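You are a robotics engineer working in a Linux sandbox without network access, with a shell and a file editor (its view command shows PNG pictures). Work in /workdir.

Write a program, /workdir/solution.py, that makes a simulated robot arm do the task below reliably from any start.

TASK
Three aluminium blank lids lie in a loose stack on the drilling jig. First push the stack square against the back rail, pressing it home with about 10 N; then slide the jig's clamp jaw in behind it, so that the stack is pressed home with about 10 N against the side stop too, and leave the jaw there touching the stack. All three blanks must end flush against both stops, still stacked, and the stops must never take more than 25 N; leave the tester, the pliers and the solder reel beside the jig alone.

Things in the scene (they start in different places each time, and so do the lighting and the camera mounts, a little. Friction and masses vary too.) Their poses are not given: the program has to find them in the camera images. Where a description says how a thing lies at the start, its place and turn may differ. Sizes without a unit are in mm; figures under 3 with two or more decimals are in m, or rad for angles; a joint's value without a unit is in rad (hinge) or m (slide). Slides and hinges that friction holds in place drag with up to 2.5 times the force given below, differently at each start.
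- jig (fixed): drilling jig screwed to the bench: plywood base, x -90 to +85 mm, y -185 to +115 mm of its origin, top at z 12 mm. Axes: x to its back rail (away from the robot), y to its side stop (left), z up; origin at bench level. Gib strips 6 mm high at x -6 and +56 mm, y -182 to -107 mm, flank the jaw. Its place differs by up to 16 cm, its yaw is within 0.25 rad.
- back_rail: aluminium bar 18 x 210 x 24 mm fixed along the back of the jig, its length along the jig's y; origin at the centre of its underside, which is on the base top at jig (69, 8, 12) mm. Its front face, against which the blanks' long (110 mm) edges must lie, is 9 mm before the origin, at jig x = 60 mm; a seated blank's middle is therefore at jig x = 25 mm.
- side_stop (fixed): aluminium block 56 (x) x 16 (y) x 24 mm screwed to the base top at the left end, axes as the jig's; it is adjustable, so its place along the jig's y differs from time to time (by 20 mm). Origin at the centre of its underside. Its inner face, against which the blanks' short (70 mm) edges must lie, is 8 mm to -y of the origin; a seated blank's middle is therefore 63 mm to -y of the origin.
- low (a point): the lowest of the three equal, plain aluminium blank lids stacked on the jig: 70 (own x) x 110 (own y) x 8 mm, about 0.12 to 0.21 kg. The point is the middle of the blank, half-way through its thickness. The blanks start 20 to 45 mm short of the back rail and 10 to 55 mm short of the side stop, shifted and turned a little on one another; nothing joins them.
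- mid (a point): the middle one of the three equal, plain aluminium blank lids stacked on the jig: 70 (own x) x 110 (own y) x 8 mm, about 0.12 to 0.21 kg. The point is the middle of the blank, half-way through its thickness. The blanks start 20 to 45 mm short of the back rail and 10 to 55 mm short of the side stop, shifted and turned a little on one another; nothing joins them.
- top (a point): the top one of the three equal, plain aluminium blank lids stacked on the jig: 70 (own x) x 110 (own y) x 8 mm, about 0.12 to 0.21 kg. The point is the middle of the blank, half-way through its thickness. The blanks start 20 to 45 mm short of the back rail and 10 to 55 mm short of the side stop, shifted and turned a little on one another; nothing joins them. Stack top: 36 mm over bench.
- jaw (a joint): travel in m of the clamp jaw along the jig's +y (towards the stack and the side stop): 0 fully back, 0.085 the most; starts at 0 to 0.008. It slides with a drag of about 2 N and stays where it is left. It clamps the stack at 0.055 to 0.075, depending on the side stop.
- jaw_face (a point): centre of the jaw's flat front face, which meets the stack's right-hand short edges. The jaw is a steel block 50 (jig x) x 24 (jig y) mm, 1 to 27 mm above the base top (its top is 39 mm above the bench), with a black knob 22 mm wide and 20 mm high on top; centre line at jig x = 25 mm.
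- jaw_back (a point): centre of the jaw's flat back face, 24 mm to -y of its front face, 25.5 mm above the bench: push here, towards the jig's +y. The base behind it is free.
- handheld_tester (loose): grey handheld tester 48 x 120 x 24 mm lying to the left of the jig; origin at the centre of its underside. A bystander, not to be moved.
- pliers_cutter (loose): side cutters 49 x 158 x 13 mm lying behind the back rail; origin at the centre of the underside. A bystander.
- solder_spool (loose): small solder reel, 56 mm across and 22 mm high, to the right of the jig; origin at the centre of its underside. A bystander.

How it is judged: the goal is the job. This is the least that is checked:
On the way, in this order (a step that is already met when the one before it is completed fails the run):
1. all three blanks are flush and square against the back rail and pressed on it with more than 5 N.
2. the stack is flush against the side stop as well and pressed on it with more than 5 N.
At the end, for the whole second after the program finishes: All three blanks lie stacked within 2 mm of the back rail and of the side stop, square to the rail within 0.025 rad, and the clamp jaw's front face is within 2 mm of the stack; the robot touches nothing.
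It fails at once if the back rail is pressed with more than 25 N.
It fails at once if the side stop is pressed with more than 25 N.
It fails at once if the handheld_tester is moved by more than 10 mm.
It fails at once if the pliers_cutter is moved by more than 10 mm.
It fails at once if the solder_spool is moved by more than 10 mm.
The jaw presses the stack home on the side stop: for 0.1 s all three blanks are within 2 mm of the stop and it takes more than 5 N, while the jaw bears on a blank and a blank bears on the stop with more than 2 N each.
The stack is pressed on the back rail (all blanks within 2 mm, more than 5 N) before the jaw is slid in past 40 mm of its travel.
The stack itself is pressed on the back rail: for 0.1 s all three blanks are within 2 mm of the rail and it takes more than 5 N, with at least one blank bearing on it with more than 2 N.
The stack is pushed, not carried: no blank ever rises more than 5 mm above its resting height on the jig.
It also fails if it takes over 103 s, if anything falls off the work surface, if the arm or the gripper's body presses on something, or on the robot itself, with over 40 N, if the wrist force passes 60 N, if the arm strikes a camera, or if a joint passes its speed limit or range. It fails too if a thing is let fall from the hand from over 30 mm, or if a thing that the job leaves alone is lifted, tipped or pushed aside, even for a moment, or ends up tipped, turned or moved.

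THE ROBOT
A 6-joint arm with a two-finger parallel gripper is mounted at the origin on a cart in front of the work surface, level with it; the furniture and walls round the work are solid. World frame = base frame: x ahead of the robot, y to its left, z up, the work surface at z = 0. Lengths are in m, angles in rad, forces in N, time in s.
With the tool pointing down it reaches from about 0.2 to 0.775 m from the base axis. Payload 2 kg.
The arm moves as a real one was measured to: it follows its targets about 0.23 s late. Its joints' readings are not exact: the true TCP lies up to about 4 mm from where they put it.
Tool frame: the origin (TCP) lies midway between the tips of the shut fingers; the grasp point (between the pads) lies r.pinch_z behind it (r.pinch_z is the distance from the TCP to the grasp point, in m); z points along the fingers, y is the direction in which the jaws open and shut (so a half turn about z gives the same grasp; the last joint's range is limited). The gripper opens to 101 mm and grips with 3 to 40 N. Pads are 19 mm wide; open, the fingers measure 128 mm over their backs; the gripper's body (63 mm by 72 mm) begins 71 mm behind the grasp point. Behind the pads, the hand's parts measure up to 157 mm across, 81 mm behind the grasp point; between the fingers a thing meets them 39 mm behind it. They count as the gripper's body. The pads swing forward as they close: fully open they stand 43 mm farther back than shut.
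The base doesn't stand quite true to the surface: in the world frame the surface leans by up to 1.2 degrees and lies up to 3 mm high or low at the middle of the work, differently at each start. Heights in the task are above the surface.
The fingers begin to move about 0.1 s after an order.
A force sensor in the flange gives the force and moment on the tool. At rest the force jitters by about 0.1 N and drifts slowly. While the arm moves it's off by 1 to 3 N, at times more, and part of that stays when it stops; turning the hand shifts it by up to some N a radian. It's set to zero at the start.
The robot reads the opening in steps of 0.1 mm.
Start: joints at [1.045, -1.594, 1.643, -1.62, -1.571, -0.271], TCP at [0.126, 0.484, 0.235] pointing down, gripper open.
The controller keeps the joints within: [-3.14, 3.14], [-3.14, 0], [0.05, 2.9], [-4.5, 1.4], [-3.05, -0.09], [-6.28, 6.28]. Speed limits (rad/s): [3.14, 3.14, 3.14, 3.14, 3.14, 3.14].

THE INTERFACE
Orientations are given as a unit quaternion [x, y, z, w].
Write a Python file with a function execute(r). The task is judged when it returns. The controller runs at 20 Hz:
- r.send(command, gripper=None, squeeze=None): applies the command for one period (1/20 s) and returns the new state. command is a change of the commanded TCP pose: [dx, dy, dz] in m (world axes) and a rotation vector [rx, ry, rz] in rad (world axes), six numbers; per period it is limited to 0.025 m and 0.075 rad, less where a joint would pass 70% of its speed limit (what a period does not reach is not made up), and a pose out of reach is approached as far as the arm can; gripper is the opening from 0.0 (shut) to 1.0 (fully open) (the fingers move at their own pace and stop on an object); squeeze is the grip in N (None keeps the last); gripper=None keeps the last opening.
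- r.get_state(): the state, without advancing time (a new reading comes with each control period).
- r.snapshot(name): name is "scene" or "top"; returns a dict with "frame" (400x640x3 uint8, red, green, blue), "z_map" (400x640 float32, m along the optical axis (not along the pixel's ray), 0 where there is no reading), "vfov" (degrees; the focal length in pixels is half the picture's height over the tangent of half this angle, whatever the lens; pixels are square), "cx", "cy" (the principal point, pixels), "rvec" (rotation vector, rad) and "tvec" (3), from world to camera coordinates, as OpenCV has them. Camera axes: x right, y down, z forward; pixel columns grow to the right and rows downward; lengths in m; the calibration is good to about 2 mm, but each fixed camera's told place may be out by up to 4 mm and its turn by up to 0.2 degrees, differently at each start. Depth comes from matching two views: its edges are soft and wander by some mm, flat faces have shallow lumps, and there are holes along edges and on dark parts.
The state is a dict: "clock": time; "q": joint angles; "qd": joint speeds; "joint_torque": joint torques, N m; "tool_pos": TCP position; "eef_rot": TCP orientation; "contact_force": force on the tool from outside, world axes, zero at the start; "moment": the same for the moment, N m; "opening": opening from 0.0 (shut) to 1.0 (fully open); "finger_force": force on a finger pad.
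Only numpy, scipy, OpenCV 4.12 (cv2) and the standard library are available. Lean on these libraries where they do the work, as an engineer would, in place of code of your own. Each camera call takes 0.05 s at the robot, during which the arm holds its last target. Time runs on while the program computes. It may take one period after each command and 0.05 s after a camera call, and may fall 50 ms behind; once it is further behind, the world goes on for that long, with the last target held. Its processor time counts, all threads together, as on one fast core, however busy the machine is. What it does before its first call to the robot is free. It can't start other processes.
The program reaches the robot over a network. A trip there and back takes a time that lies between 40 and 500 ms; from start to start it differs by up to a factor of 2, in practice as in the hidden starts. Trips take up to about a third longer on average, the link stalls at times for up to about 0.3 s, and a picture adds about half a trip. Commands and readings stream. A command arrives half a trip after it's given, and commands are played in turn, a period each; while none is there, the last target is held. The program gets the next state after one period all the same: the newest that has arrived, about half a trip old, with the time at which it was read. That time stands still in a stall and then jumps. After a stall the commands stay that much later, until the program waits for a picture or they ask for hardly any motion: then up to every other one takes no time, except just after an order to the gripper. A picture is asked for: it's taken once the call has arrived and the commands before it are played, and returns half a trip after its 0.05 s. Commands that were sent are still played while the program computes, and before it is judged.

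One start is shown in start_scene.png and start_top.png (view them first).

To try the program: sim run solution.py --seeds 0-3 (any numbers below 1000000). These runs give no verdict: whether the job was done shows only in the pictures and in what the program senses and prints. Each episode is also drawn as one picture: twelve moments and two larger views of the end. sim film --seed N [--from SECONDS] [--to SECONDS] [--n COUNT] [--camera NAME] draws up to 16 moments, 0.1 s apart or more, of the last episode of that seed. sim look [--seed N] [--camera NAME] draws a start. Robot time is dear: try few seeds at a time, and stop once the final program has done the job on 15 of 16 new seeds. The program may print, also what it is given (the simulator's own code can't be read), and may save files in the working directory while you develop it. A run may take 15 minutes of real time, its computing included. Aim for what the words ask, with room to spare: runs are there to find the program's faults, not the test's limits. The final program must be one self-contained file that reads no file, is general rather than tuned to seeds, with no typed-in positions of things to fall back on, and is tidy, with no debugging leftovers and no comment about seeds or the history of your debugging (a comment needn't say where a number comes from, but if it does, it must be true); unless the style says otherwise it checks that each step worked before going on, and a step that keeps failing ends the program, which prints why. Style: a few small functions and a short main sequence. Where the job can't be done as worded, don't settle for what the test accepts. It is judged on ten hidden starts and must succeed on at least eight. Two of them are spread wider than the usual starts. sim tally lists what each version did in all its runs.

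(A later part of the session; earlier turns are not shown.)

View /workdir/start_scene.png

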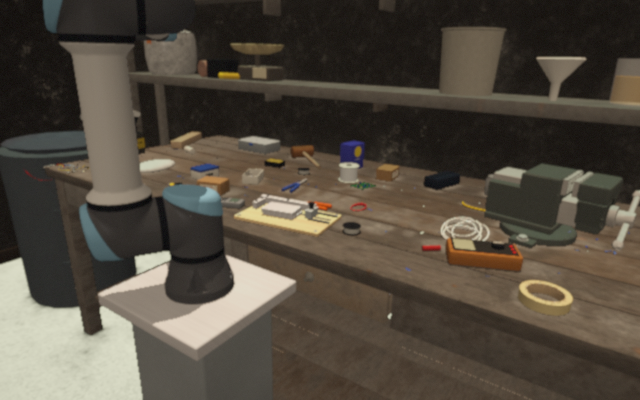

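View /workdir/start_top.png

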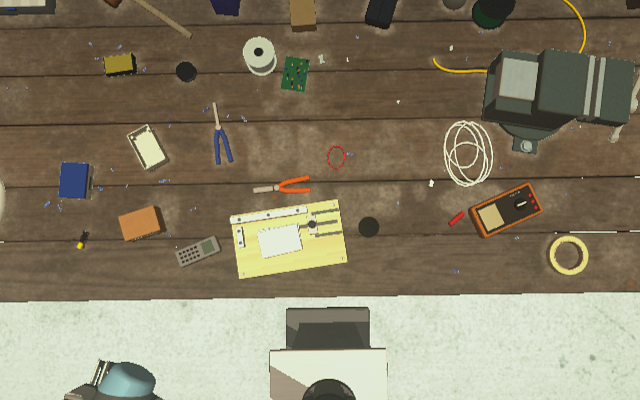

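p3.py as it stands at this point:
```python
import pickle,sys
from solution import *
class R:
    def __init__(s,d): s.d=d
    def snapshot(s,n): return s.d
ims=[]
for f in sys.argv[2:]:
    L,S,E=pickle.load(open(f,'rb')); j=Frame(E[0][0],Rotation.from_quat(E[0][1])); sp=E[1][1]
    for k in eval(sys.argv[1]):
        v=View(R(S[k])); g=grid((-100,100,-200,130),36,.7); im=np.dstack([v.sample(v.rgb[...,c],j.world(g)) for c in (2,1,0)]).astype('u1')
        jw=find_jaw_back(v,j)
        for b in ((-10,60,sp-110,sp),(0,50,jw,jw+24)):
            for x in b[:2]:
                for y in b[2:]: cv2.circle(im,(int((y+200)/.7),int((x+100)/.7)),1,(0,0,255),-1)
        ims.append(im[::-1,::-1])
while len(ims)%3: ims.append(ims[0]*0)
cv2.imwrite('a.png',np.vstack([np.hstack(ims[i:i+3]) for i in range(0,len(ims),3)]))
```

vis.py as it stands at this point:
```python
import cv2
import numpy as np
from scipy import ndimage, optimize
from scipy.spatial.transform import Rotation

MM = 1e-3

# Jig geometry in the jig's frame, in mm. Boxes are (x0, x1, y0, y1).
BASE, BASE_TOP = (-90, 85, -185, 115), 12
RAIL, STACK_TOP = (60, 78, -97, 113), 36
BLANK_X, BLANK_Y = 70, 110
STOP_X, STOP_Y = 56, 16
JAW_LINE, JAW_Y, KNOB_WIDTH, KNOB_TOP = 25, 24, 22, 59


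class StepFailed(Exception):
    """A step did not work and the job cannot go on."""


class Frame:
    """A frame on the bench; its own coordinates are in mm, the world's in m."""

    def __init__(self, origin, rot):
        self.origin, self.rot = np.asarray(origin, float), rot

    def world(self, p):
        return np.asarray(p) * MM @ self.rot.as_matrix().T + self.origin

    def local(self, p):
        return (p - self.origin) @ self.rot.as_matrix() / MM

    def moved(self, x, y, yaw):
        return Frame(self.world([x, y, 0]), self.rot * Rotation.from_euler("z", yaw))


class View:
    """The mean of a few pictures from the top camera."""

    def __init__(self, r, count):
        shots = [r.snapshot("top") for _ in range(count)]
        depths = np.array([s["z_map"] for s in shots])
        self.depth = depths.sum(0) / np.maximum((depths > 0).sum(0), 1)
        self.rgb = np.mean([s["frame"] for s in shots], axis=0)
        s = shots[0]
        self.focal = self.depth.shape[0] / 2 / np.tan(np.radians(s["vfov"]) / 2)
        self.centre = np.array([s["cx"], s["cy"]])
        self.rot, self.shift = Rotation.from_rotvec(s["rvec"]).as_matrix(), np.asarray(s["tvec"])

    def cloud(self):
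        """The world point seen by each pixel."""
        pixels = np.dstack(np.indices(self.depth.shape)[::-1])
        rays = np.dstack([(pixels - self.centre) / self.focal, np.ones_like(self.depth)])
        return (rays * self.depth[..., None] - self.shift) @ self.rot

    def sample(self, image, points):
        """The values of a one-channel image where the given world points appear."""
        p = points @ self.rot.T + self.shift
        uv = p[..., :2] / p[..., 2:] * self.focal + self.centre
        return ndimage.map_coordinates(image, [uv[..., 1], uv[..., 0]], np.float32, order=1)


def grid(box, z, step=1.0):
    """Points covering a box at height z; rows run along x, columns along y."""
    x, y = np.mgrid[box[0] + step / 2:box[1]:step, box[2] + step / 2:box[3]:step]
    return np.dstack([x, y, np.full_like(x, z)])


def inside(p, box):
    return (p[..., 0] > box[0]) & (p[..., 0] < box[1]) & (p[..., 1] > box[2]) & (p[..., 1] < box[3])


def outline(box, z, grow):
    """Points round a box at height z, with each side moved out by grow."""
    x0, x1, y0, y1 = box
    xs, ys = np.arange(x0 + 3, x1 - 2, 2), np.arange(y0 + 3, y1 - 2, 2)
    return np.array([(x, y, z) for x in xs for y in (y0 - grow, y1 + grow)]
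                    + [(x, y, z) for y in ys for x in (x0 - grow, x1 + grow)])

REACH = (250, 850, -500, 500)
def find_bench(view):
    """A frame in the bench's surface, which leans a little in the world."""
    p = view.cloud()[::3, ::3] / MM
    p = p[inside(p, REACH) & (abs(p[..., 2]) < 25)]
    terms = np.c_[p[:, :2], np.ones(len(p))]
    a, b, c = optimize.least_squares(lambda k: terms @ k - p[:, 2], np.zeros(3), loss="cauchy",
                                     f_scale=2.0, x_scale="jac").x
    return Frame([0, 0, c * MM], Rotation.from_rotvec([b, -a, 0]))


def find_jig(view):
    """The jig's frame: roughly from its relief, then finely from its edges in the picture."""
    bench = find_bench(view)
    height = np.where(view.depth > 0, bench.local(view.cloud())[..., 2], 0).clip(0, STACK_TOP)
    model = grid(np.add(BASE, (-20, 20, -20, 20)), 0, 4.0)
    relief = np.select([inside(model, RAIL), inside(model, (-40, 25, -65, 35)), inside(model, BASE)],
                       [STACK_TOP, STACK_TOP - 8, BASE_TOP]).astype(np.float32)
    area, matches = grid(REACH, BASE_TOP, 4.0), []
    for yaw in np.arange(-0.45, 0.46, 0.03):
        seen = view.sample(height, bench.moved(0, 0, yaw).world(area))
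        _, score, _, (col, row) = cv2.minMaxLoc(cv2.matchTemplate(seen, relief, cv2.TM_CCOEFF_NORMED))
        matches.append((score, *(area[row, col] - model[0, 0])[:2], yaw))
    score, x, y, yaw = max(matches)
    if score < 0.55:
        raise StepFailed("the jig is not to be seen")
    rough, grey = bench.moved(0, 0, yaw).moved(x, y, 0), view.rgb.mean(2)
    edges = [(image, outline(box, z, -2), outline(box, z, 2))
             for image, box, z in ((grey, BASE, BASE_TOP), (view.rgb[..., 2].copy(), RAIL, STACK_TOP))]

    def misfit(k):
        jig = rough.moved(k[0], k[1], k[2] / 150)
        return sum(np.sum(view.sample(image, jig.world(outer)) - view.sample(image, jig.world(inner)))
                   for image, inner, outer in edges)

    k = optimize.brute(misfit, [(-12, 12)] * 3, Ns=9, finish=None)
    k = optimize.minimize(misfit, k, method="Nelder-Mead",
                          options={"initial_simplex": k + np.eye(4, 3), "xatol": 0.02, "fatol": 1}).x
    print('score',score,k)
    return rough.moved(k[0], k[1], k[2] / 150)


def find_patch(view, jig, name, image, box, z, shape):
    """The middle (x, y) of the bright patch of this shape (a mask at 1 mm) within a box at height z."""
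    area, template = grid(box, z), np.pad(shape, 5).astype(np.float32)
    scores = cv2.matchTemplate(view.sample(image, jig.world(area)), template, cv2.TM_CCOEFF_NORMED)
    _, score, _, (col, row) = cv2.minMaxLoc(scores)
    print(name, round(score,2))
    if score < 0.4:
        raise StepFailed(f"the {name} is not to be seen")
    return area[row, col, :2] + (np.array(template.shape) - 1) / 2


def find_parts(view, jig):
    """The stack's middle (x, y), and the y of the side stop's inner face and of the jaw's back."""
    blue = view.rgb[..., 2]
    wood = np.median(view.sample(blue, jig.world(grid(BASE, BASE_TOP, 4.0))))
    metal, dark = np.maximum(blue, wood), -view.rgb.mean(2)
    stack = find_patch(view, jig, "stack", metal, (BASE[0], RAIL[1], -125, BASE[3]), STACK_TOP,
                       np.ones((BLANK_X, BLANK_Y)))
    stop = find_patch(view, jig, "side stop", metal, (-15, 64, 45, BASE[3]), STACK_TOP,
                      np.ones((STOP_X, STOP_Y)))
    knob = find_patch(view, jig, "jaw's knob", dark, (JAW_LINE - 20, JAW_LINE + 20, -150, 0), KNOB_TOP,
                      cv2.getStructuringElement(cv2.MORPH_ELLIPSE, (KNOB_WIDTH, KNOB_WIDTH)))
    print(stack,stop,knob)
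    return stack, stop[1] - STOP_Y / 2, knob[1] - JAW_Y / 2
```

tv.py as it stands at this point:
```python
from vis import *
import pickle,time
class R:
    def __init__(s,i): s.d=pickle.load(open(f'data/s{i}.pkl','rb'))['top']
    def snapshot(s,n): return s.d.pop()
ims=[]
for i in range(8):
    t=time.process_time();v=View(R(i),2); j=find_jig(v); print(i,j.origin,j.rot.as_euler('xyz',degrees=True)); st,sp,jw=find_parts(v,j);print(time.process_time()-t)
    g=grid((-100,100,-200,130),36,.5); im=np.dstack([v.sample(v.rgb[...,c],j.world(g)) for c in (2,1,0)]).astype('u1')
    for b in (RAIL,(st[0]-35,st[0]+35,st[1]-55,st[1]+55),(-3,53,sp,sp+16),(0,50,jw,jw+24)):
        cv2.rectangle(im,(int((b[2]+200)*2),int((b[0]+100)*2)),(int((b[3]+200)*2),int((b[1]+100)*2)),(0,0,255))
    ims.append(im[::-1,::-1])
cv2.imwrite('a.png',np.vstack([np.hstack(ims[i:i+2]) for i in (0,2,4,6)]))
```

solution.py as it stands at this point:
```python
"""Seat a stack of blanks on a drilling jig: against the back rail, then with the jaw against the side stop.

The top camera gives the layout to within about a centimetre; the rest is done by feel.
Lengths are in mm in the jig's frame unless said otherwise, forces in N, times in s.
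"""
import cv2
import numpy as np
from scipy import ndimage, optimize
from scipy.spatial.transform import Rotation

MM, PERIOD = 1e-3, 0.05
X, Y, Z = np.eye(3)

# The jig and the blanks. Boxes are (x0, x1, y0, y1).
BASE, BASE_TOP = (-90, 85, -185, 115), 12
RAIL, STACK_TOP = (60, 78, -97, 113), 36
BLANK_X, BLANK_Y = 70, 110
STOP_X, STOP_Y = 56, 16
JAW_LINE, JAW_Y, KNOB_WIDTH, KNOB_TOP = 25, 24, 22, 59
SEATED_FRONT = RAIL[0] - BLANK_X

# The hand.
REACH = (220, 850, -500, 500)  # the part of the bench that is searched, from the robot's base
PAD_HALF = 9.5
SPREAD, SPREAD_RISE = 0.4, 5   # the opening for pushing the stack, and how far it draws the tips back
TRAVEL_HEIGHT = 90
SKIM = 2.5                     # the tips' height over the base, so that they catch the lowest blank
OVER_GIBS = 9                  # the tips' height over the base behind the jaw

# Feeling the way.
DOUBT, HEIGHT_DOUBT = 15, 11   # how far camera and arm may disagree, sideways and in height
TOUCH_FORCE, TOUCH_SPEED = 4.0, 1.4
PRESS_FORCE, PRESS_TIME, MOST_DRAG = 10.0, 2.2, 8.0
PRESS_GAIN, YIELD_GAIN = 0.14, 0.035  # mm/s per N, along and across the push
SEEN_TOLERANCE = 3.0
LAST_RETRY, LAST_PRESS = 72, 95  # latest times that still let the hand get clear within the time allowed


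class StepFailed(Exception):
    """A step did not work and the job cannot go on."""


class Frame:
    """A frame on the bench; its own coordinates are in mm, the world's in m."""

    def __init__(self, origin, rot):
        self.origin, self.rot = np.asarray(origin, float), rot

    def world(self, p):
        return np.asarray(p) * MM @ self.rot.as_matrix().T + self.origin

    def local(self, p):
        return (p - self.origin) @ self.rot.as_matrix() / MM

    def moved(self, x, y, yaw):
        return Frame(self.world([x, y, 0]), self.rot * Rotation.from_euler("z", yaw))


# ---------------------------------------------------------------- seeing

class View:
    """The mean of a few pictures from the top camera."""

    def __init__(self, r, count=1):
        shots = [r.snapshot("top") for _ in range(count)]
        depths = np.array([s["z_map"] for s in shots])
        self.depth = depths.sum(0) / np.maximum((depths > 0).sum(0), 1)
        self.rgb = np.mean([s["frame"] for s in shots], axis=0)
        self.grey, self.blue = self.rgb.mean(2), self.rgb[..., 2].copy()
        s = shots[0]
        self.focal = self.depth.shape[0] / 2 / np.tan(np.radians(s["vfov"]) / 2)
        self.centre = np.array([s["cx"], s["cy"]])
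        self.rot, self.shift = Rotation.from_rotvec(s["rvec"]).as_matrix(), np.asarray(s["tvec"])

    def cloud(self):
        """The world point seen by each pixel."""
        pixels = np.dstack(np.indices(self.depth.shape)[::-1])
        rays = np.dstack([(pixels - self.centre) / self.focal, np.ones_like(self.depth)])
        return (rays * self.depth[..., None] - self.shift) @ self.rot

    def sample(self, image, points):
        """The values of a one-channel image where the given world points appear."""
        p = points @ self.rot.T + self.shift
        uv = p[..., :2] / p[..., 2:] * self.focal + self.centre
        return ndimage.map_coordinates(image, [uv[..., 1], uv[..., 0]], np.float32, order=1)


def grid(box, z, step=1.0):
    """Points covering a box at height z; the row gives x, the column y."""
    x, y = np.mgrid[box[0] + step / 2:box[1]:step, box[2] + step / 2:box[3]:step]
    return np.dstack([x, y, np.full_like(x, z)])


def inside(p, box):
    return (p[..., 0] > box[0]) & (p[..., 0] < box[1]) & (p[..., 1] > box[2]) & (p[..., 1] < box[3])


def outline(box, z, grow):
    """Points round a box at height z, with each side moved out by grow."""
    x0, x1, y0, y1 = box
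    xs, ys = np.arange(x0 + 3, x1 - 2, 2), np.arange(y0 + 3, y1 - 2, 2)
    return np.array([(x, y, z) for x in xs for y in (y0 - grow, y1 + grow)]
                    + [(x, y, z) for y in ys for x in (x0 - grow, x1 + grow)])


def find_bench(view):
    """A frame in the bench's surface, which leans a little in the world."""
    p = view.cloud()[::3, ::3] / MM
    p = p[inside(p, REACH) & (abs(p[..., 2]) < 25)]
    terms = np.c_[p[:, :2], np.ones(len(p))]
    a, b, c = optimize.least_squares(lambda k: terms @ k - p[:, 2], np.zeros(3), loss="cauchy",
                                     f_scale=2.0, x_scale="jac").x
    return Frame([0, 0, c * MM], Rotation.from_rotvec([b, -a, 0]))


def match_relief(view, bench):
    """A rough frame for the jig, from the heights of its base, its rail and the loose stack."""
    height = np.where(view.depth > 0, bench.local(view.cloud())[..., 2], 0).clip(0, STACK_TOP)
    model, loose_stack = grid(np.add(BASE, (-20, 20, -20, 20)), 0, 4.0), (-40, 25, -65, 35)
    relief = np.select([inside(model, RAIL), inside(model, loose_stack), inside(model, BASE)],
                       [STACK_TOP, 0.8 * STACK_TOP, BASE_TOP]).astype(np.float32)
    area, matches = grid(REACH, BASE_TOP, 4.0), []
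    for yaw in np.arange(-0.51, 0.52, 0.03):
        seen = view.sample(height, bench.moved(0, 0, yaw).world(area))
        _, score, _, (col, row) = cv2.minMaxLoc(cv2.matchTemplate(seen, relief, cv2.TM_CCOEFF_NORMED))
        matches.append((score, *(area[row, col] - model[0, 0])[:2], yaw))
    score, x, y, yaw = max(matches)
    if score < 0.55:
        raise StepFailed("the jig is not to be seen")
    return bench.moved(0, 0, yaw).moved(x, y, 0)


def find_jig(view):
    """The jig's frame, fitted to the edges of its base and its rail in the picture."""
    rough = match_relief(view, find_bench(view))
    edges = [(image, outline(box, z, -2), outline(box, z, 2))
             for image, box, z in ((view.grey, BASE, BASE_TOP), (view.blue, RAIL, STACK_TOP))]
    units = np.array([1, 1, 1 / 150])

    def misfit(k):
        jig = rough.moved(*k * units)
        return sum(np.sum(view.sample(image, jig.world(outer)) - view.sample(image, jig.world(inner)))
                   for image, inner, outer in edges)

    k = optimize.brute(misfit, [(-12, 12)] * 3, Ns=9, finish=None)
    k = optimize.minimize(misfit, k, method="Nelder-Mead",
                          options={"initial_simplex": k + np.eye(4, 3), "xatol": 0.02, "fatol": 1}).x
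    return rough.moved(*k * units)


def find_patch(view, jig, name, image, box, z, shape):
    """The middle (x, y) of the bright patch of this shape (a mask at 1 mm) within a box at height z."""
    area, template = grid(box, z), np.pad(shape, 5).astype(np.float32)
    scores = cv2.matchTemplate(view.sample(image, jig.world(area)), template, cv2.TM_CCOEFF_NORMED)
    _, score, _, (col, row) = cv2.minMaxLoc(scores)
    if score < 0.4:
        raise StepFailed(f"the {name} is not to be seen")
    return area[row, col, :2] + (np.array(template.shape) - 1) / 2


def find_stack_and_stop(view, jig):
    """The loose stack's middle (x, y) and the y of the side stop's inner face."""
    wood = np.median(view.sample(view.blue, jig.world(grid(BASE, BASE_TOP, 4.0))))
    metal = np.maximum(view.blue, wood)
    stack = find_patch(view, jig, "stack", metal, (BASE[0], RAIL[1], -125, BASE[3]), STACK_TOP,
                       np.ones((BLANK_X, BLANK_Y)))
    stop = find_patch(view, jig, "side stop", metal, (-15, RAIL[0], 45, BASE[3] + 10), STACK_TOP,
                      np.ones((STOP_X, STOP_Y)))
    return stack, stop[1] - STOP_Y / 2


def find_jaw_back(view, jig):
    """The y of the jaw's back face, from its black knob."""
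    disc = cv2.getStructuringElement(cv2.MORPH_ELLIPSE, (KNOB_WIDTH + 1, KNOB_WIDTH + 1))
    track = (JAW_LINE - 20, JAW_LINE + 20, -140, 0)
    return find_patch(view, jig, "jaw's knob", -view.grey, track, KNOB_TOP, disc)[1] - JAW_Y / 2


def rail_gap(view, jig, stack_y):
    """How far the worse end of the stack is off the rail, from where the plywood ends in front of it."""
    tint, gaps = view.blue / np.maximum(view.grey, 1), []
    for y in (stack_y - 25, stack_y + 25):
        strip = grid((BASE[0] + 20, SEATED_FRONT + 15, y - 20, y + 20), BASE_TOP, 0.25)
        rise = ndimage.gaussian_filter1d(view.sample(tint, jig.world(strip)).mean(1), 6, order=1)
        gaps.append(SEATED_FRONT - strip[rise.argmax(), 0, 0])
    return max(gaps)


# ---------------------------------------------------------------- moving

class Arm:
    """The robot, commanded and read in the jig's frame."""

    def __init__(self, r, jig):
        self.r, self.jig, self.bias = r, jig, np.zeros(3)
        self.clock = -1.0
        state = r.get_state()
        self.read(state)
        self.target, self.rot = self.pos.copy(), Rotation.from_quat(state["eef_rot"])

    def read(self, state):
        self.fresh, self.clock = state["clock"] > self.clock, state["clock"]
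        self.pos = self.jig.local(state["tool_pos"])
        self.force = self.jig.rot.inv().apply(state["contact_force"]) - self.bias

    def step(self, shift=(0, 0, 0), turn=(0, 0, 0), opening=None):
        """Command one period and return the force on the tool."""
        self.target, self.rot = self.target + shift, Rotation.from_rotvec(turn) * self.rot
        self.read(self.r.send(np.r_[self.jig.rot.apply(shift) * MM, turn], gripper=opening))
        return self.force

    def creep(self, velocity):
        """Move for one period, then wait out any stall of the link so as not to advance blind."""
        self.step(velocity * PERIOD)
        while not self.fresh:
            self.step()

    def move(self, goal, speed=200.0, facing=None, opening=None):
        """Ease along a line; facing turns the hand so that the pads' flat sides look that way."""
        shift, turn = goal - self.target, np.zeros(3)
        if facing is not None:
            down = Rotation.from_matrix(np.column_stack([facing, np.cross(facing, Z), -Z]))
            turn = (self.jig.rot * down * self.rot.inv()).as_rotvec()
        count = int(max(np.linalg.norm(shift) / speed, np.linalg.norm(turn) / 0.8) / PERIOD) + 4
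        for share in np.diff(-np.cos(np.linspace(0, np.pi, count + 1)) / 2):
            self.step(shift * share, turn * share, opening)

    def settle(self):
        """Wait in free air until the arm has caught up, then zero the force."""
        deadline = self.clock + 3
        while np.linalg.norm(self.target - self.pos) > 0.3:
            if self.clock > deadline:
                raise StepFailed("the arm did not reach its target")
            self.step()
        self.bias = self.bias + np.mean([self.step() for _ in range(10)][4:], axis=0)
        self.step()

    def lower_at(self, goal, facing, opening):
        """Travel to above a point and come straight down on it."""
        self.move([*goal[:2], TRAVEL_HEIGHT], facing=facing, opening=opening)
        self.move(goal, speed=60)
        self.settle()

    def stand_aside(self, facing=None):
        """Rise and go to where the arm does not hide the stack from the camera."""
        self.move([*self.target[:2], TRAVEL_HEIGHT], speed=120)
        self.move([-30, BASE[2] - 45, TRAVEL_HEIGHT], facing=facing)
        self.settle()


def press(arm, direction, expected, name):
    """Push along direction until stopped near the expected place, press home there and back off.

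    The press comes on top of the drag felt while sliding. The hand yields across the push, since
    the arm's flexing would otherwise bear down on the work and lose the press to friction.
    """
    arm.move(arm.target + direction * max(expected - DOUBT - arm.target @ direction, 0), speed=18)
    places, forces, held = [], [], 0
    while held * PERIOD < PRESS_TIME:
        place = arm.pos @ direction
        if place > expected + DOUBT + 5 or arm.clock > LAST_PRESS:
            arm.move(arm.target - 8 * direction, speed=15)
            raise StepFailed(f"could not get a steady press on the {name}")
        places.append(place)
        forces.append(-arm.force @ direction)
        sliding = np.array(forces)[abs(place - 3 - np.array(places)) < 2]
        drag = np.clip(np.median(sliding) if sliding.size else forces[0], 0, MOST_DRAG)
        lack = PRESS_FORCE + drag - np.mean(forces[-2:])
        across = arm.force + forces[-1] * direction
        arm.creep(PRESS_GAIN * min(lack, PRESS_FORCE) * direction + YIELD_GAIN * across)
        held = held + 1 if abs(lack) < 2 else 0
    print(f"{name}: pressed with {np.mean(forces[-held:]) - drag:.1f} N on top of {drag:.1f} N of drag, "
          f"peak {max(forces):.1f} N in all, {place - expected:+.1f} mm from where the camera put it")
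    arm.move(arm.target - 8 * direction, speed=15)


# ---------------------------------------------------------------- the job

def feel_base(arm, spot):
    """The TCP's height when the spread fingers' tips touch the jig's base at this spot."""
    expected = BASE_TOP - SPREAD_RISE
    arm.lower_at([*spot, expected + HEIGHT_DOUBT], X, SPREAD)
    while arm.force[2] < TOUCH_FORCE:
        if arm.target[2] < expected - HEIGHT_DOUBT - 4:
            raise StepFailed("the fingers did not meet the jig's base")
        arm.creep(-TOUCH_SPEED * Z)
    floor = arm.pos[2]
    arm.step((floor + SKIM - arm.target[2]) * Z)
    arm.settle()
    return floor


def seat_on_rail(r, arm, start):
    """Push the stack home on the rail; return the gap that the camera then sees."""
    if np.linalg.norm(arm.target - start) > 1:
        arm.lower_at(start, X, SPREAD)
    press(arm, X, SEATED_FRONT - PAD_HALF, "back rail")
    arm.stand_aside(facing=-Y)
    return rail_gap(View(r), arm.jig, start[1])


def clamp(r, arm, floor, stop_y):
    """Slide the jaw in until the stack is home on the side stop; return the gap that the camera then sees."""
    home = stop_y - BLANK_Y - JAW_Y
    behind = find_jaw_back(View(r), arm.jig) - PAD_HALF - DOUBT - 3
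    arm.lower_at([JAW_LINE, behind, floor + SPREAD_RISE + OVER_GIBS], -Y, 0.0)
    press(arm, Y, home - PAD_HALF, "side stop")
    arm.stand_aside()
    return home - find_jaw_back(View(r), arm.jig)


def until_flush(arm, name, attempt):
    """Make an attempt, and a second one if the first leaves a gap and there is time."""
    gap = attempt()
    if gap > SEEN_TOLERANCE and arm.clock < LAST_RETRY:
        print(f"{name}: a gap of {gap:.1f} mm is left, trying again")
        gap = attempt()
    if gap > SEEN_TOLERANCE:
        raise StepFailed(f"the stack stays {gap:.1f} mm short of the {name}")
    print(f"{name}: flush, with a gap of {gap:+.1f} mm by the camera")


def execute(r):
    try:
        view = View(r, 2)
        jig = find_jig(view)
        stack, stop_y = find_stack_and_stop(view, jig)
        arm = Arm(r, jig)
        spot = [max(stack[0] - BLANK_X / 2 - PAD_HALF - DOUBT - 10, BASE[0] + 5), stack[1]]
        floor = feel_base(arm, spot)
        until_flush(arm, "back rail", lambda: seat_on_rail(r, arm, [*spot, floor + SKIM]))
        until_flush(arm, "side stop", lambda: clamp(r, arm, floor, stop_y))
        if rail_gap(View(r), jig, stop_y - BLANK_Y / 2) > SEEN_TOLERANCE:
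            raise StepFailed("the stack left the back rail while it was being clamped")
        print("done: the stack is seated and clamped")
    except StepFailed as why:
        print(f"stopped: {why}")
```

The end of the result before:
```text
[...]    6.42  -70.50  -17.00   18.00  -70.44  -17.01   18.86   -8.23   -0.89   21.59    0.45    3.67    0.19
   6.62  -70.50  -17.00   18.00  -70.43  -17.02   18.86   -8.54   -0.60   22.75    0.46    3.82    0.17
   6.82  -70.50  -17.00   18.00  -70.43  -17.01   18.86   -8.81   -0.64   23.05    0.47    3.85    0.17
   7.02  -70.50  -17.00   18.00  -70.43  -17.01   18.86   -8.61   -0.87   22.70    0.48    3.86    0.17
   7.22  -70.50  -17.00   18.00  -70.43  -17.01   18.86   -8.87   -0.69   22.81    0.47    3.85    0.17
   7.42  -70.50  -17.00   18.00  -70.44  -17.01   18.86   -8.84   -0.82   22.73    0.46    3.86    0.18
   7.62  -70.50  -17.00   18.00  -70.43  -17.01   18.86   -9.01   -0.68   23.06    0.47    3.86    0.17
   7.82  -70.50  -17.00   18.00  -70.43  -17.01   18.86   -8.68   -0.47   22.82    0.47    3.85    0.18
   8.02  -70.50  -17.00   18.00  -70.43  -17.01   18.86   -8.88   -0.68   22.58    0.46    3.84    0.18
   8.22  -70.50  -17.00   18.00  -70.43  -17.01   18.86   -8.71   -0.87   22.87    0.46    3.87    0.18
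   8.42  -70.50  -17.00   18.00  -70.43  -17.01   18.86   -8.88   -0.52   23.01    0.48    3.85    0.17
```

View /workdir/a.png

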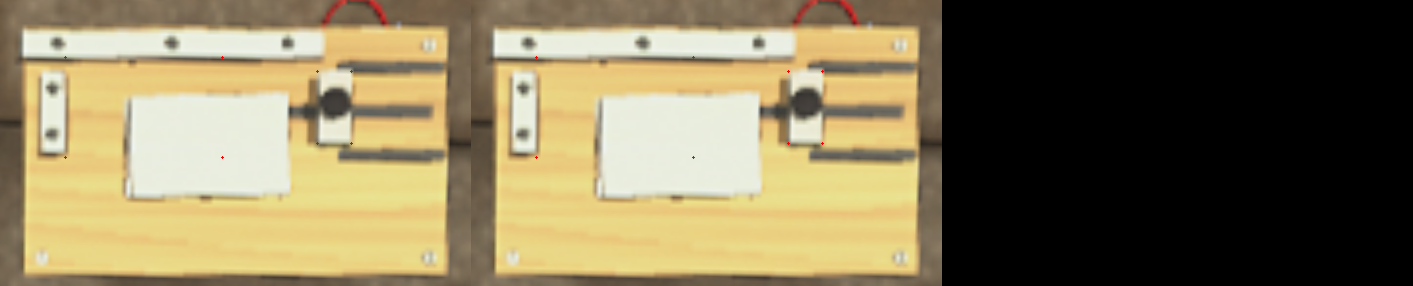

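```bash
cd /workdir; python3 - <<'E'
s=open('solution.py').read()
def rep(a,b):
    global s
    assert s.count(a)==1,a
    s=s.replace(a,b)
rep("0.4, 5 ","0.4, 4 ")
rep("= 15, 11 ","= 17, 12 ")
rep("    rough = match_relief(view, find_bench(view))\n",
"""    bench = find_bench(view)
    rough = match_relief(view, bench)
    # Depth gives the bench's lean well but not its level, which is known to be near z = 0 in mid-reach.
    rough.origin[2] -= bench.world([np.mean(REACH[:2]), np.mean(REACH[2:]), 0])[2]
""")
rep("HEIGHT_DOUBT - 4:","HEIGHT_DOUBT:")
rep('''    def stand_aside(self, facing=None):
        """Rise and go to where the arm does not hide the stack from the camera."""
        self.move([*self.target[:2], TRAVEL_HEIGHT], speed=120)
''','''    def rise(self):
        self.move([*self.target[:2], TRAVEL_HEIGHT], speed=120)

    def stand_aside(self, facing=None):
        """Go to where the arm does not hide the stack from the camera."""
        self.rise()
''')
rep("def execute(r):\n","def execute(r):\n    arm = None\n")
rep('''        print(f"stopped: {why}")\n''','''        print(f"stopped: {why}")\n        if arm is not None:\n            arm.rise()\n''')
open('solution.py','w').write(s)
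E
rm data/r_*; (cat solution.py; echo REPROBE=False; cat hook.py) > dev.py; sim run dev.py --seeds 101,3;  python3 p3.py 0,2,-1 data/r_*
```

View /workdir/a.png

```text
seed 101: ran (74.02 s, 0.26 s of it while the program computed)
  peaks (forces smoothed over 0.04 s; joint_speed as a share of its limit): {'wrist_N': 14.85, 'joint_speed': 0.27}
  printed:
      jig [0.597 0.083 0.001] [-0.6 -1.2  2.7]
       find_stack_and_stop (array([ -1., -17.]), np.float64(83.0))
      floor 5.0 peak 13.3 [-72. -17.]
    back rail: pressed with 9.5 N on top of 1.5 N of drag, peak 12.8 N in all, +1.9 mm from where the camera put it
      press off 1.91 at -17.59 peak 12.8 fz -1.9..8.1  f_end [-10.3   0.3   2.7] t 19.3-39.0
       rail_gap -1.375
    back rail: flush, with a gap of -1.4 mm by the camera
       find_jaw_back -115.5
    side stop: pressed with 9.4 N on top of 4.8 N of drag, peak 14.9 N in all, +0.0 mm from where the camera put it
      press off 0.05 at -60.45 peak 15.0 fz -2.3..0.7  f_end [ -0.5 -14.7  -0.1] t 47.4-68.6
       find_jaw_back -48.5
       clamp -2.5
    side stop: flush, with a gap of -2.5 mm by the camera
       rail_gap -1.625
    done: the stack is seated and clamped
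    data/r_55365.pkl
seed 3: ran (78.78 s, 0.26 s of it while the program computed)
  peaks (forces smoothed over 0.04 s; joint_speed as a share of its limit): {'wrist_N': 20.08, 'joint_speed': 0.25}
  printed:
      jig [ 0.487  0.115 -0.   ] [ 0.1 -1.   9.5]
       find_stack_and_stop (array([-5., -5.]), np.float64(78.0))
      floor 4.5 peak 19.4 [-76.  -5.]
    back rail: pressed with 9.3 N on top of 2.1 N of drag, peak 13.2 N in all, +3.3 mm from where the camera put it
      press off 3.25 at -16.25 peak 13.2 fz -2.4..9.7  f_end [-11.4  -0.3   1.3] t 19.1-41.9
       rail_gap -0.375
    back rail: flush, with a gap of -0.4 mm by the camera
       find_jaw_back -119.5
    side stop: pressed with 9.8 N on top of 4.3 N of drag, peak 14.5 N in all, +2.9 mm from where the camera put it
      press off 2.96 at -62.54 peak 14.5 fz -2.0..1.5  f_end [ -0.6 -14.   -0.2] t 50.3-73.2
       find_jaw_back -56.5
       clamp 0.5
    side stop: flush, with a gap of +0.5 mm by the camera
       rail_gap -0.125
    done: the stack is seated and clamped
    data/r_249083.pkl
seed 3 drawn, picture: /workdir/pics/film_27_3.png
seed 101 drawn, picture: /workdir/pics/film_27_101.png
2 run
```

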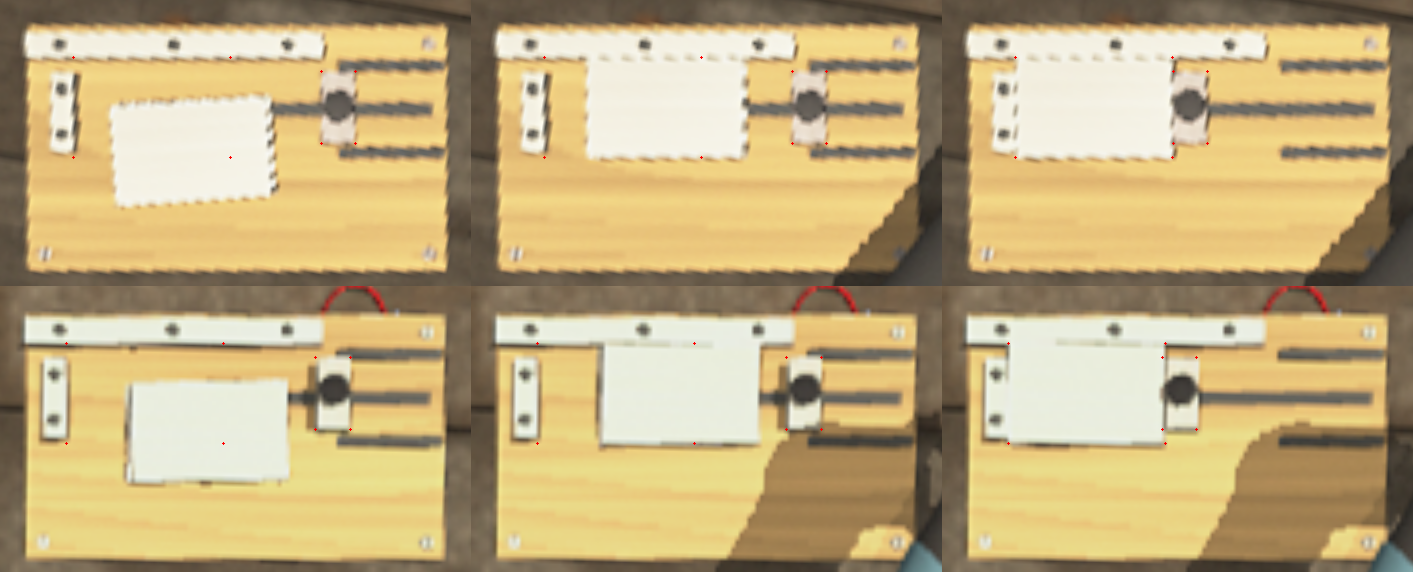

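```bash
cd /workdir; python3 - <<'E'
s=open('solution.py').read()
def rep(a,b):
    global s
    assert s.count(a)==1,a
    s=s.replace(a,b)
rep("def clamp(r, arm, floor, stop_y):","def clamp(r, arm, floor, jaw_y, stop_y):")
rep("    behind = find_jaw_back(View(r), arm.jig) - PAD_HALF - DOUBT - 3\n","    behind = jaw_y - PAD_HALF - DOUBT - 3\n")
rep("clamp(r, arm, floor, stop_y))","clamp(r, arm, floor, jaw_y, stop_y))")
rep("        arm = Arm(r, jig)\n","        jaw_y = find_jaw_back(view, jig)\n        arm = Arm(r, jig)\n")
rep("< 25)]","< 40)]")
rep("""p[:, 2], np.zeros(3), loss="cauchy",
                                     f_scale""","""p[:, 2], [0, 0, np.median(p[:, 2])],
                                     loss="cauchy", f_scale""")
open('solution.py','w').write(s)
from solution import *
import pickle
class R:
    def __init__(s,i): s.d=pickle.load(open(f'data/s{i}.pkl','rb'))['top']
    def snapshot(s,n): return s.d.pop()
for i in range(8):
    j=find_jig(View(R(i),2)); print(j.origin.round(4),j.rot.as_euler('xyz',degrees=True).round(2))
E
sim run solution.py --seeds 200-207
```

```text
[ 5.925e-01 -1.530e-02 -2.000e-04] [  0.6    0.15 -14.06]
[ 5.781e-01  1.166e-01 -5.000e-04] [ 0.25  0.83 12.86]
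[0.5569 0.1049 0.0017] [ 0.79 -0.42 11.2 ]
[ 4.867e-01  1.151e-01 -4.000e-04] [ 0.07 -1.07  9.51]
[0.4879 0.0723 0.0005] [-0.09  0.85  5.31]
[0.5034 0.1355 0.0024] [ 0.98  0.22 -6.22]
[ 0.5837  0.0132 -0.0006] [ 0.02  0.68 -3.49]
[0.5891 0.1041 0.0025] [ 1.11 -0.57 -7.76]
seed 200: ran (73.09 s, 0.26 s of it while the program computed)
  peaks (forces smoothed over 0.04 s; joint_speed as a share of its limit): {'wrist_N': 15.15, 'joint_speed': 0.25}
  printed:
    back rail: pressed with 9.0 N on top of 2.2 N of drag, peak 12.9 N in all, +5.0 mm from where the camera put it
    back rail: flush, with a gap of +0.1 mm by the camera
    side stop: pressed with 9.6 N on top of 3.8 N of drag, peak 14.1 N in all, +2.0 mm from where the camera put it
    side stop: flush, with a gap of +0.5 mm by the camera
    done: the stack is seated and clamped
seed 201: ran (72.53 s, 0.26 s of it while the program computed)
  peaks (forces smoothed over 0.04 s; joint_speed as a share of its limit): {'wrist_N': 16.52, 'joint_speed': 0.27}
  printed:
    back rail: pressed with 9.3 N on top of 1.4 N of drag, peak 11.6 N in all, +2.5 mm from where the camera put it
    back rail: flush, with a gap of -1.6 mm by the camera
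    side stop: pressed with 9.4 N on top of 6.9 N of drag, peak 17.0 N in all, -1.5 mm from where the camera put it
    side stop: flush, with a gap of -0.5 mm by the camera
    done: the stack is seated and clamped
seed 202: ran (70.53 s, 0.27 s of it while the program computed)
  peaks (forces smoothed over 0.04 s; joint_speed as a share of its limit): {'wrist_N': 16.02, 'joint_speed': 0.29}
  printed:
    back rail: pressed with 9.2 N on top of 1.4 N of drag, peak 12.5 N in all, -0.6 mm from where the camera put it
    back rail: flush, with a gap of -0.1 mm by the camera
    side stop: pressed with 9.5 N on top of 4.0 N of drag, peak 14.1 N in all, -0.0 mm from where the camera put it
    side stop: flush, with a gap of -1.5 mm by the camera
    done: the stack is seated and clamped
seed 203: ran (68.2 s, 0.24 s of it while the program computed)
  peaks (forces smoothed over 0.04 s; joint_speed as a share of its limit): {'wrist_N': 16.45, 'joint_speed': 0.24}
  printed:
    back rail: pressed with 9.1 N on top of 1.5 N of drag, peak 11.6 N in all, +4.2 mm from where the camera put it
    back rail: flush, with a gap of +0.1 mm by the camera
    side stop: pressed with 9.6 N on top of 6.6 N of drag, peak 16.8 N in all, -5.0 mm from where the camera put it
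    side stop: flush, with a gap of +0.5 mm by the camera
    done: the stack is seated and clamped
seed 204: ran (67.36 s, 0.26 s of it while the program computed)
  peaks (forces smoothed over 0.04 s; joint_speed as a share of its limit): {'wrist_N': 16.16, 'joint_speed': 0.26}
  printed:
    back rail: pressed with 9.1 N on top of 1.6 N of drag, peak 11.4 N in all, -1.3 mm from where the camera put it
    back rail: flush, with a gap of -1.1 mm by the camera
    side stop: pressed with 9.4 N on top of 6.0 N of drag, peak 16.1 N in all, +1.8 mm from where the camera put it
    side stop: flush, with a gap of -0.5 mm by the camera
    done: the stack is seated and clamped
seed 205: ran (72.86 s, 0.22 s of it while the program computed)
  peaks (forces smoothed over 0.04 s; joint_speed as a share of its limit): {'wrist_N': 14.52, 'joint_speed': 0.26}
  printed:
    back rail: pressed with 9.3 N on top of 1.5 N of drag, peak 11.7 N in all, +3.6 mm from where the camera put it
    back rail: flush, with a gap of -0.9 mm by the camera
    side stop: pressed with 9.5 N on top of 4.8 N of drag, peak 15.1 N in all, +0.8 mm from where the camera put it
    side stop: flush, with a gap of +0.5 mm by the camera
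    done: the stack is seated and clamped
seed 206: ran (75.84 s, 0.23 s of it while the program computed)
  peaks (forces smoothed over 0.04 s; joint_speed as a share of its limit): {'wrist_N': 15.98, 'joint_speed': 0.26}
  printed:
    back rail: pressed with 9.2 N on top of 1.6 N of drag, peak 12.0 N in all, +3.9 mm from where the camera put it
    back rail: flush, with a gap of -0.6 mm by the camera
    side stop: pressed with 9.4 N on top of 6.4 N of drag, peak 16.5 N in all, +3.4 mm from where the camera put it
    side stop: flush, with a gap of -2.5 mm by the camera
    done: the stack is seated and clamped
seed 207: ran (71.44 s, 0.24 s of it while the program computed)
  peaks (forces smoothed over 0.04 s; joint_speed as a share of its limit): {'wrist_N': 16.19, 'joint_speed': 0.3}
  printed:
    back rail: pressed with 9.5 N on top of 1.4 N of drag, peak 12.2 N in all, +4.4 mm from where the camera put it
    back rail: flush, with a gap of +0.1 mm by the camera
    side stop: pressed with 9.2 N on top of 6.5 N of drag, peak 16.3 N in all, -0.6 mm from where the camera put it
    side stop: flush, with a gap of -0.5 mm by the camera
    done: the stack is seated and clamped
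seed 200 drawn, picture: /workdir/pics/film_35_200.png
seed 201 drawn, picture: /workdir/pics/film_35_201.png
seed 202 drawn, picture: /workdir/pics/film_35_202.png
seed 203 drawn, picture: /workdir/pics/film_35_203.png
seed 204 drawn, picture: /workdir/pics/film_35_204.png
seed 205 drawn, picture: /workdir/pics/film_35_205.png
seed 206 drawn, picture: /workdir/pics/film_35_206.png
seed 207 drawn, picture: /workdir/pics/film_35_207.png
8 run
```

```bash
cd /workdir; sim run solution.py --seeds 208-215 | grep -v drawn; python3 - <<'E'
import cv2,glob,numpy as np
ims=[cv2.resize(cv2.imread(glob.glob(f'/workdir/pics/film_*_{s}.png')[0])[800:1020,140:460],None,fx=1.5,fy=1.5,interpolation=cv2.INTER_CUBIC) for s in range(200,216)]
cv2.imwrite('/workdir/a.png',np.vstack([np.hstack(ims[i:i+4]) for i in range(0,16,4)]))
E
sim tally
```

View /workdir/a.png

```text
seed 208: ran (71.03 s, 0.25 s of it while the program computed)
  peaks (forces smoothed over 0.04 s; joint_speed as a share of its limit): {'wrist_N': 16.15, 'joint_speed': 0.27}
  printed:
    back rail: pressed with 9.3 N on top of 2.2 N of drag, peak 12.6 N in all, +2.7 mm from where the camera put it
    back rail: flush, with a gap of -0.9 mm by the camera
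    side stop: pressed with 9.3 N on top of 6.3 N of drag, peak 16.3 N in all, -0.1 mm from where the camera put it
    side stop: flush, with a gap of +1.5 mm by the camera
    done: the stack is seated and clamped
seed 209: ran (75.5 s, 0.27 s of it while the program computed)
  peaks (forces smoothed over 0.04 s; joint_speed as a share of its limit): {'wrist_N': 16.0, 'joint_speed': 0.27}
  printed:
    back rail: pressed with 9.5 N on top of 2.0 N of drag, peak 13.7 N in all, +5.5 mm from where the camera put it
    back rail: flush, with a gap of +0.1 mm by the camera
    side stop: pressed with 9.4 N on top of 6.0 N of drag, peak 15.9 N in all, +1.9 mm from where the camera put it
    side stop: flush, with a gap of -1.5 mm by the camera
    done: the stack is seated and clamped
seed 210: ran (77.33 s, 0.28 s of it while the program computed)
  peaks (forces smoothed over 0.04 s; joint_speed as a share of its limit): {'wrist_N': 15.3, 'joint_speed': 0.27}
  printed:
    back rail: pressed with 9.3 N on top of 1.8 N of drag, peak 12.7 N in all, +4.3 mm from where the camera put it
    back rail: flush, with a gap of -1.6 mm by the camera
    side stop: pressed with 9.4 N on top of 5.8 N of drag, peak 16.0 N in all, +6.9 mm from where the camera put it
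    side stop: flush, with a gap of -0.5 mm by the camera
    done: the stack is seated and clamped
seed 211: ran (73.1 s, 0.27 s of it while the program computed)
  peaks (forces smoothed over 0.04 s; joint_speed as a share of its limit): {'wrist_N': 15.9, 'joint_speed': 0.25}
  printed:
    back rail: pressed with 9.1 N on top of 2.1 N of drag, peak 12.2 N in all, +2.6 mm from where the camera put it
    back rail: flush, with a gap of +0.1 mm by the camera
    side stop: pressed with 9.5 N on top of 6.1 N of drag, peak 16.1 N in all, +3.4 mm from where the camera put it
    side stop: flush, with a gap of -1.5 mm by the camera
    done: the stack is seated and clamped
seed 212: ran (66.68 s, 0.21 s of it while the program computed)
  peaks (forces smoothed over 0.04 s; joint_speed as a share of its limit): {'wrist_N': 13.71, 'joint_speed': 0.28}
  printed:
    back rail: pressed with 9.3 N on top of 1.4 N of drag, peak 11.8 N in all, +0.5 mm from where the camera put it
    back rail: flush, with a gap of -1.1 mm by the camera
    side stop: pressed with 9.3 N on top of 4.0 N of drag, peak 14.0 N in all, -0.8 mm from where the camera put it
    side stop: flush, with a gap of -3.5 mm by the camera
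    done: the stack is seated and clamped
seed 213: ran (71.21 s, 0.25 s of it while the program computed)
  peaks (forces smoothed over 0.04 s; joint_speed as a share of its limit): {'wrist_N': 16.04, 'joint_speed': 0.27}
  printed:
    back rail: pressed with 9.4 N on top of 1.9 N of drag, peak 12.8 N in all, +3.4 mm from where the camera put it
    back rail: flush, with a gap of -1.1 mm by the camera
    side stop: pressed with 9.4 N on top of 6.5 N of drag, peak 16.6 N in all, -1.6 mm from where the camera put it
    side stop: flush, with a gap of -0.5 mm by the camera
    done: the stack is seated and clamped
seed 214: ran (74.23 s, 0.28 s of it while the program computed)
  peaks (forces smoothed over 0.04 s; joint_speed as a share of its limit): {'wrist_N': 15.99, 'joint_speed': 0.27}
  printed:
    back rail: pressed with 9.6 N on top of 2.0 N of drag, peak 13.5 N in all, +3.6 mm from where the camera put it
    back rail: flush, with a gap of -1.6 mm by the camera
    side stop: pressed with 9.5 N on top of 6.4 N of drag, peak 16.5 N in all, +2.0 mm from where the camera put it
    side stop: flush, with a gap of -0.5 mm by the camera
    done: the stack is seated and clamped
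seed 215: ran (69.01 s, 0.27 s of it while the program computed)
  peaks (forces smoothed over 0.04 s; joint_speed as a share of its limit): {'wrist_N': 14.48, 'joint_speed': 0.29}
  printed:
    back rail: pressed with 9.5 N on top of 1.8 N of drag, peak 12.6 N in all, +2.8 mm from where the camera put it
    back rail: flush, with a gap of -1.1 mm by the camera
    side stop: pressed with 9.1 N on top of 5.0 N of drag, peak 14.9 N in all, -3.0 mm from where the camera put it
    side stop: flush, with a gap of -2.5 mm by the camera
    done: the stack is seated and clamped
8 run
version 1, grab.py: 8 runs, on seeds 0-7; peak wrist force 0 N, highest fall 0 mm, largest shift of a thing to be left alone 0 mm
version 2, e1.py: 1 runs, on seeds 4; peak wrist force 47 N, highest fall 0 mm, largest shift of a thing to be left alone 0 mm
version 3, dev.py: 3 runs, on seeds 0-2; peak wrist force 16 N, highest fall 0 mm, largest shift of a thing to be left alone 0 mm
version 4, dev.py: 4 runs, on seeds 4-7; peak wrist force 17 N, highest fall 0 mm, largest shift of a thing to be left alone 0 mm
version 5, solution.py: 8 runs, on seeds 100-107; peak wrist force 25 N, highest fall 0 mm, largest shift of a thing to be left alone 0 mm
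version 6, dev.py: 1 runs, on seeds 101; peak wrist force 25 N, highest fall 0 mm, largest shift of a thing to be left alone 0 mm
version 7, dev.py: 2 runs, on seeds 3,101; peak wrist force 20 N, highest fall 0 mm, largest shift of a thing to be left alone 0 mm
version 8, solution.py as it stands: 16 runs, on seeds 200-215; peak wrist force 16 N, highest fall 0 mm, largest shift of a thing to be left alone 0 mm
```

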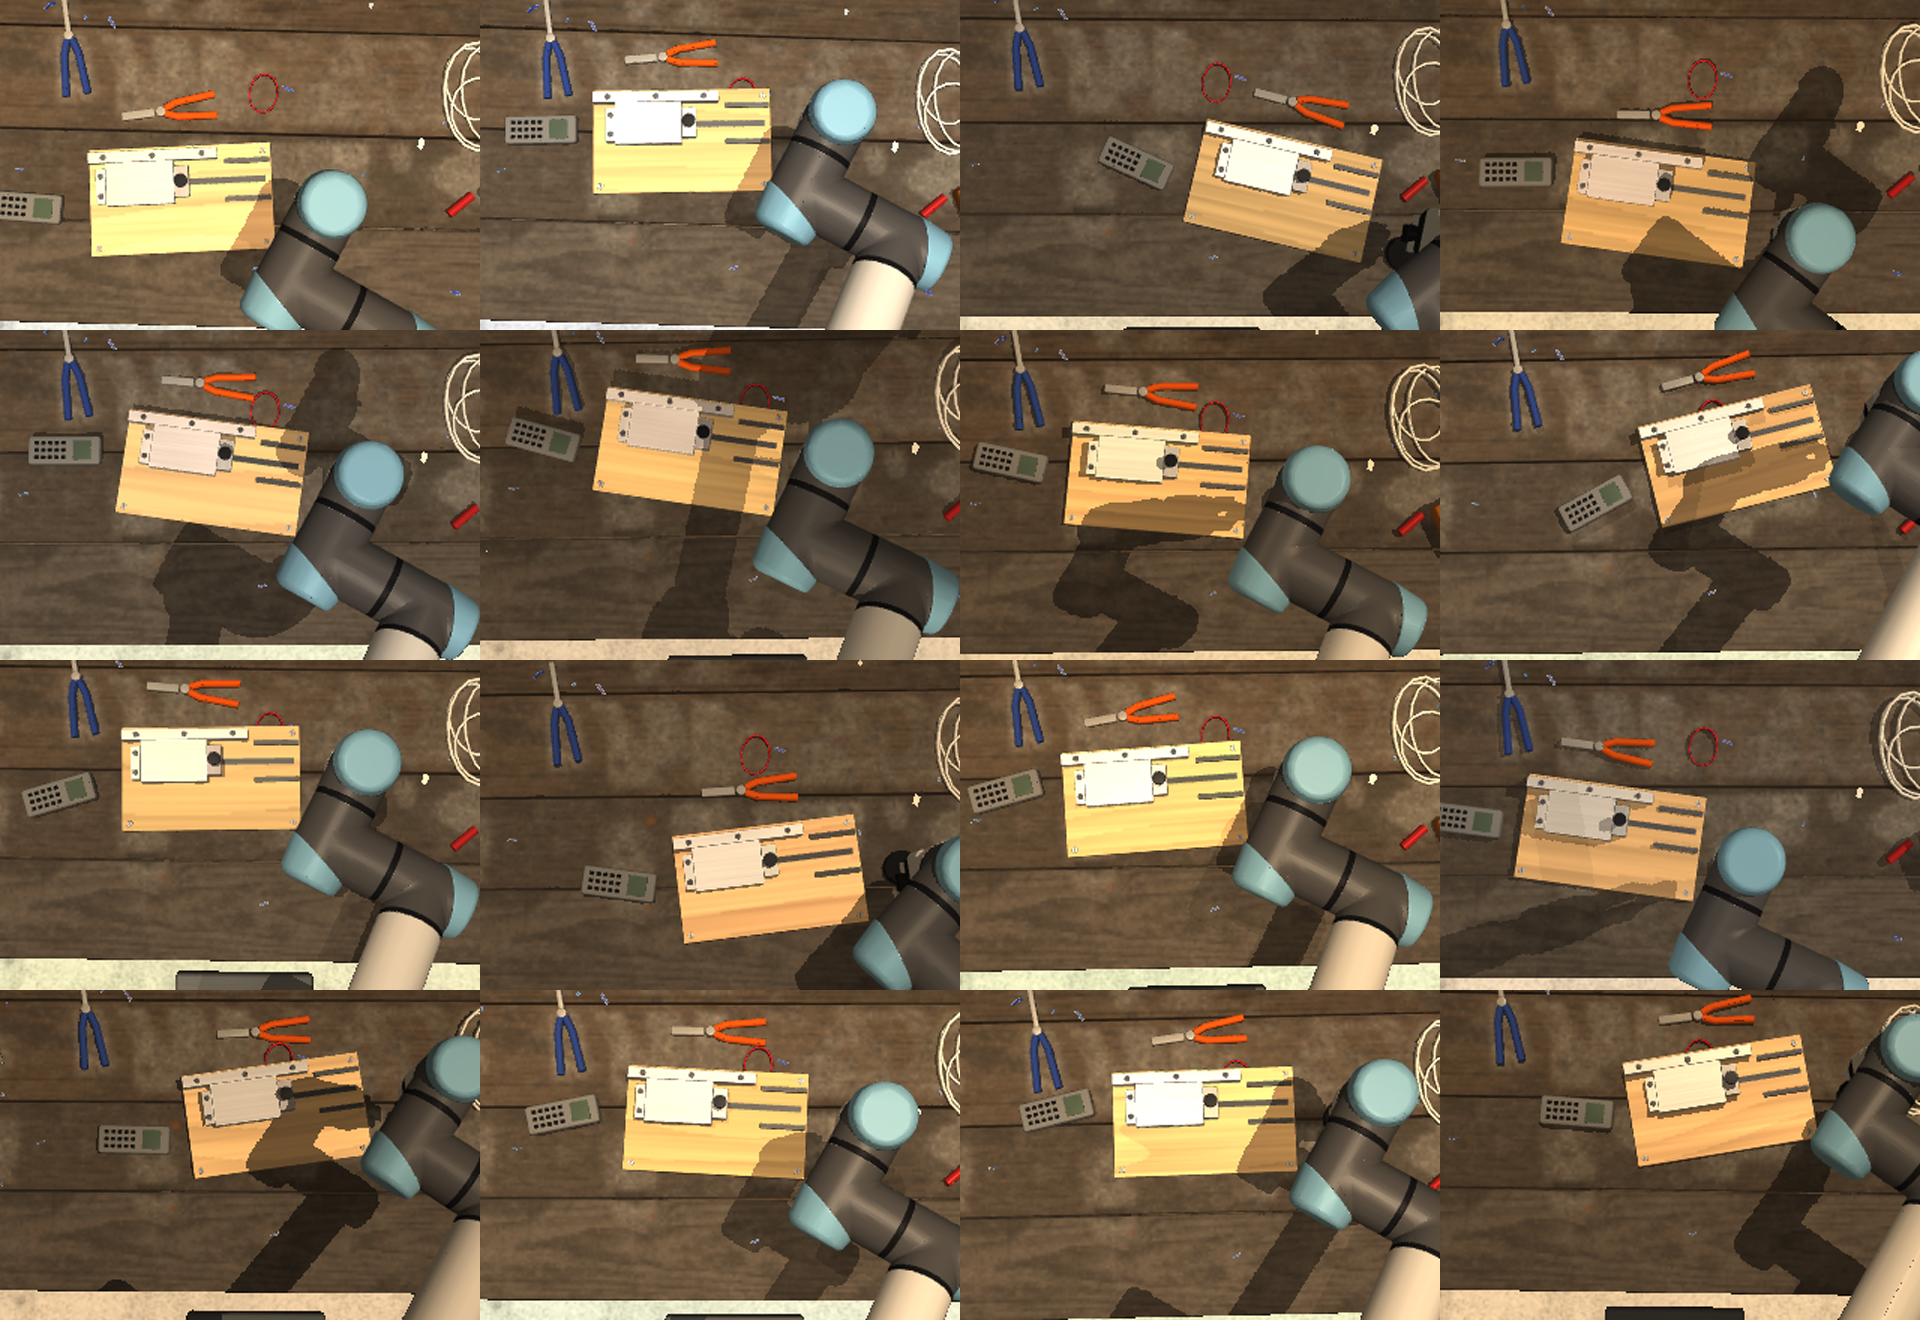

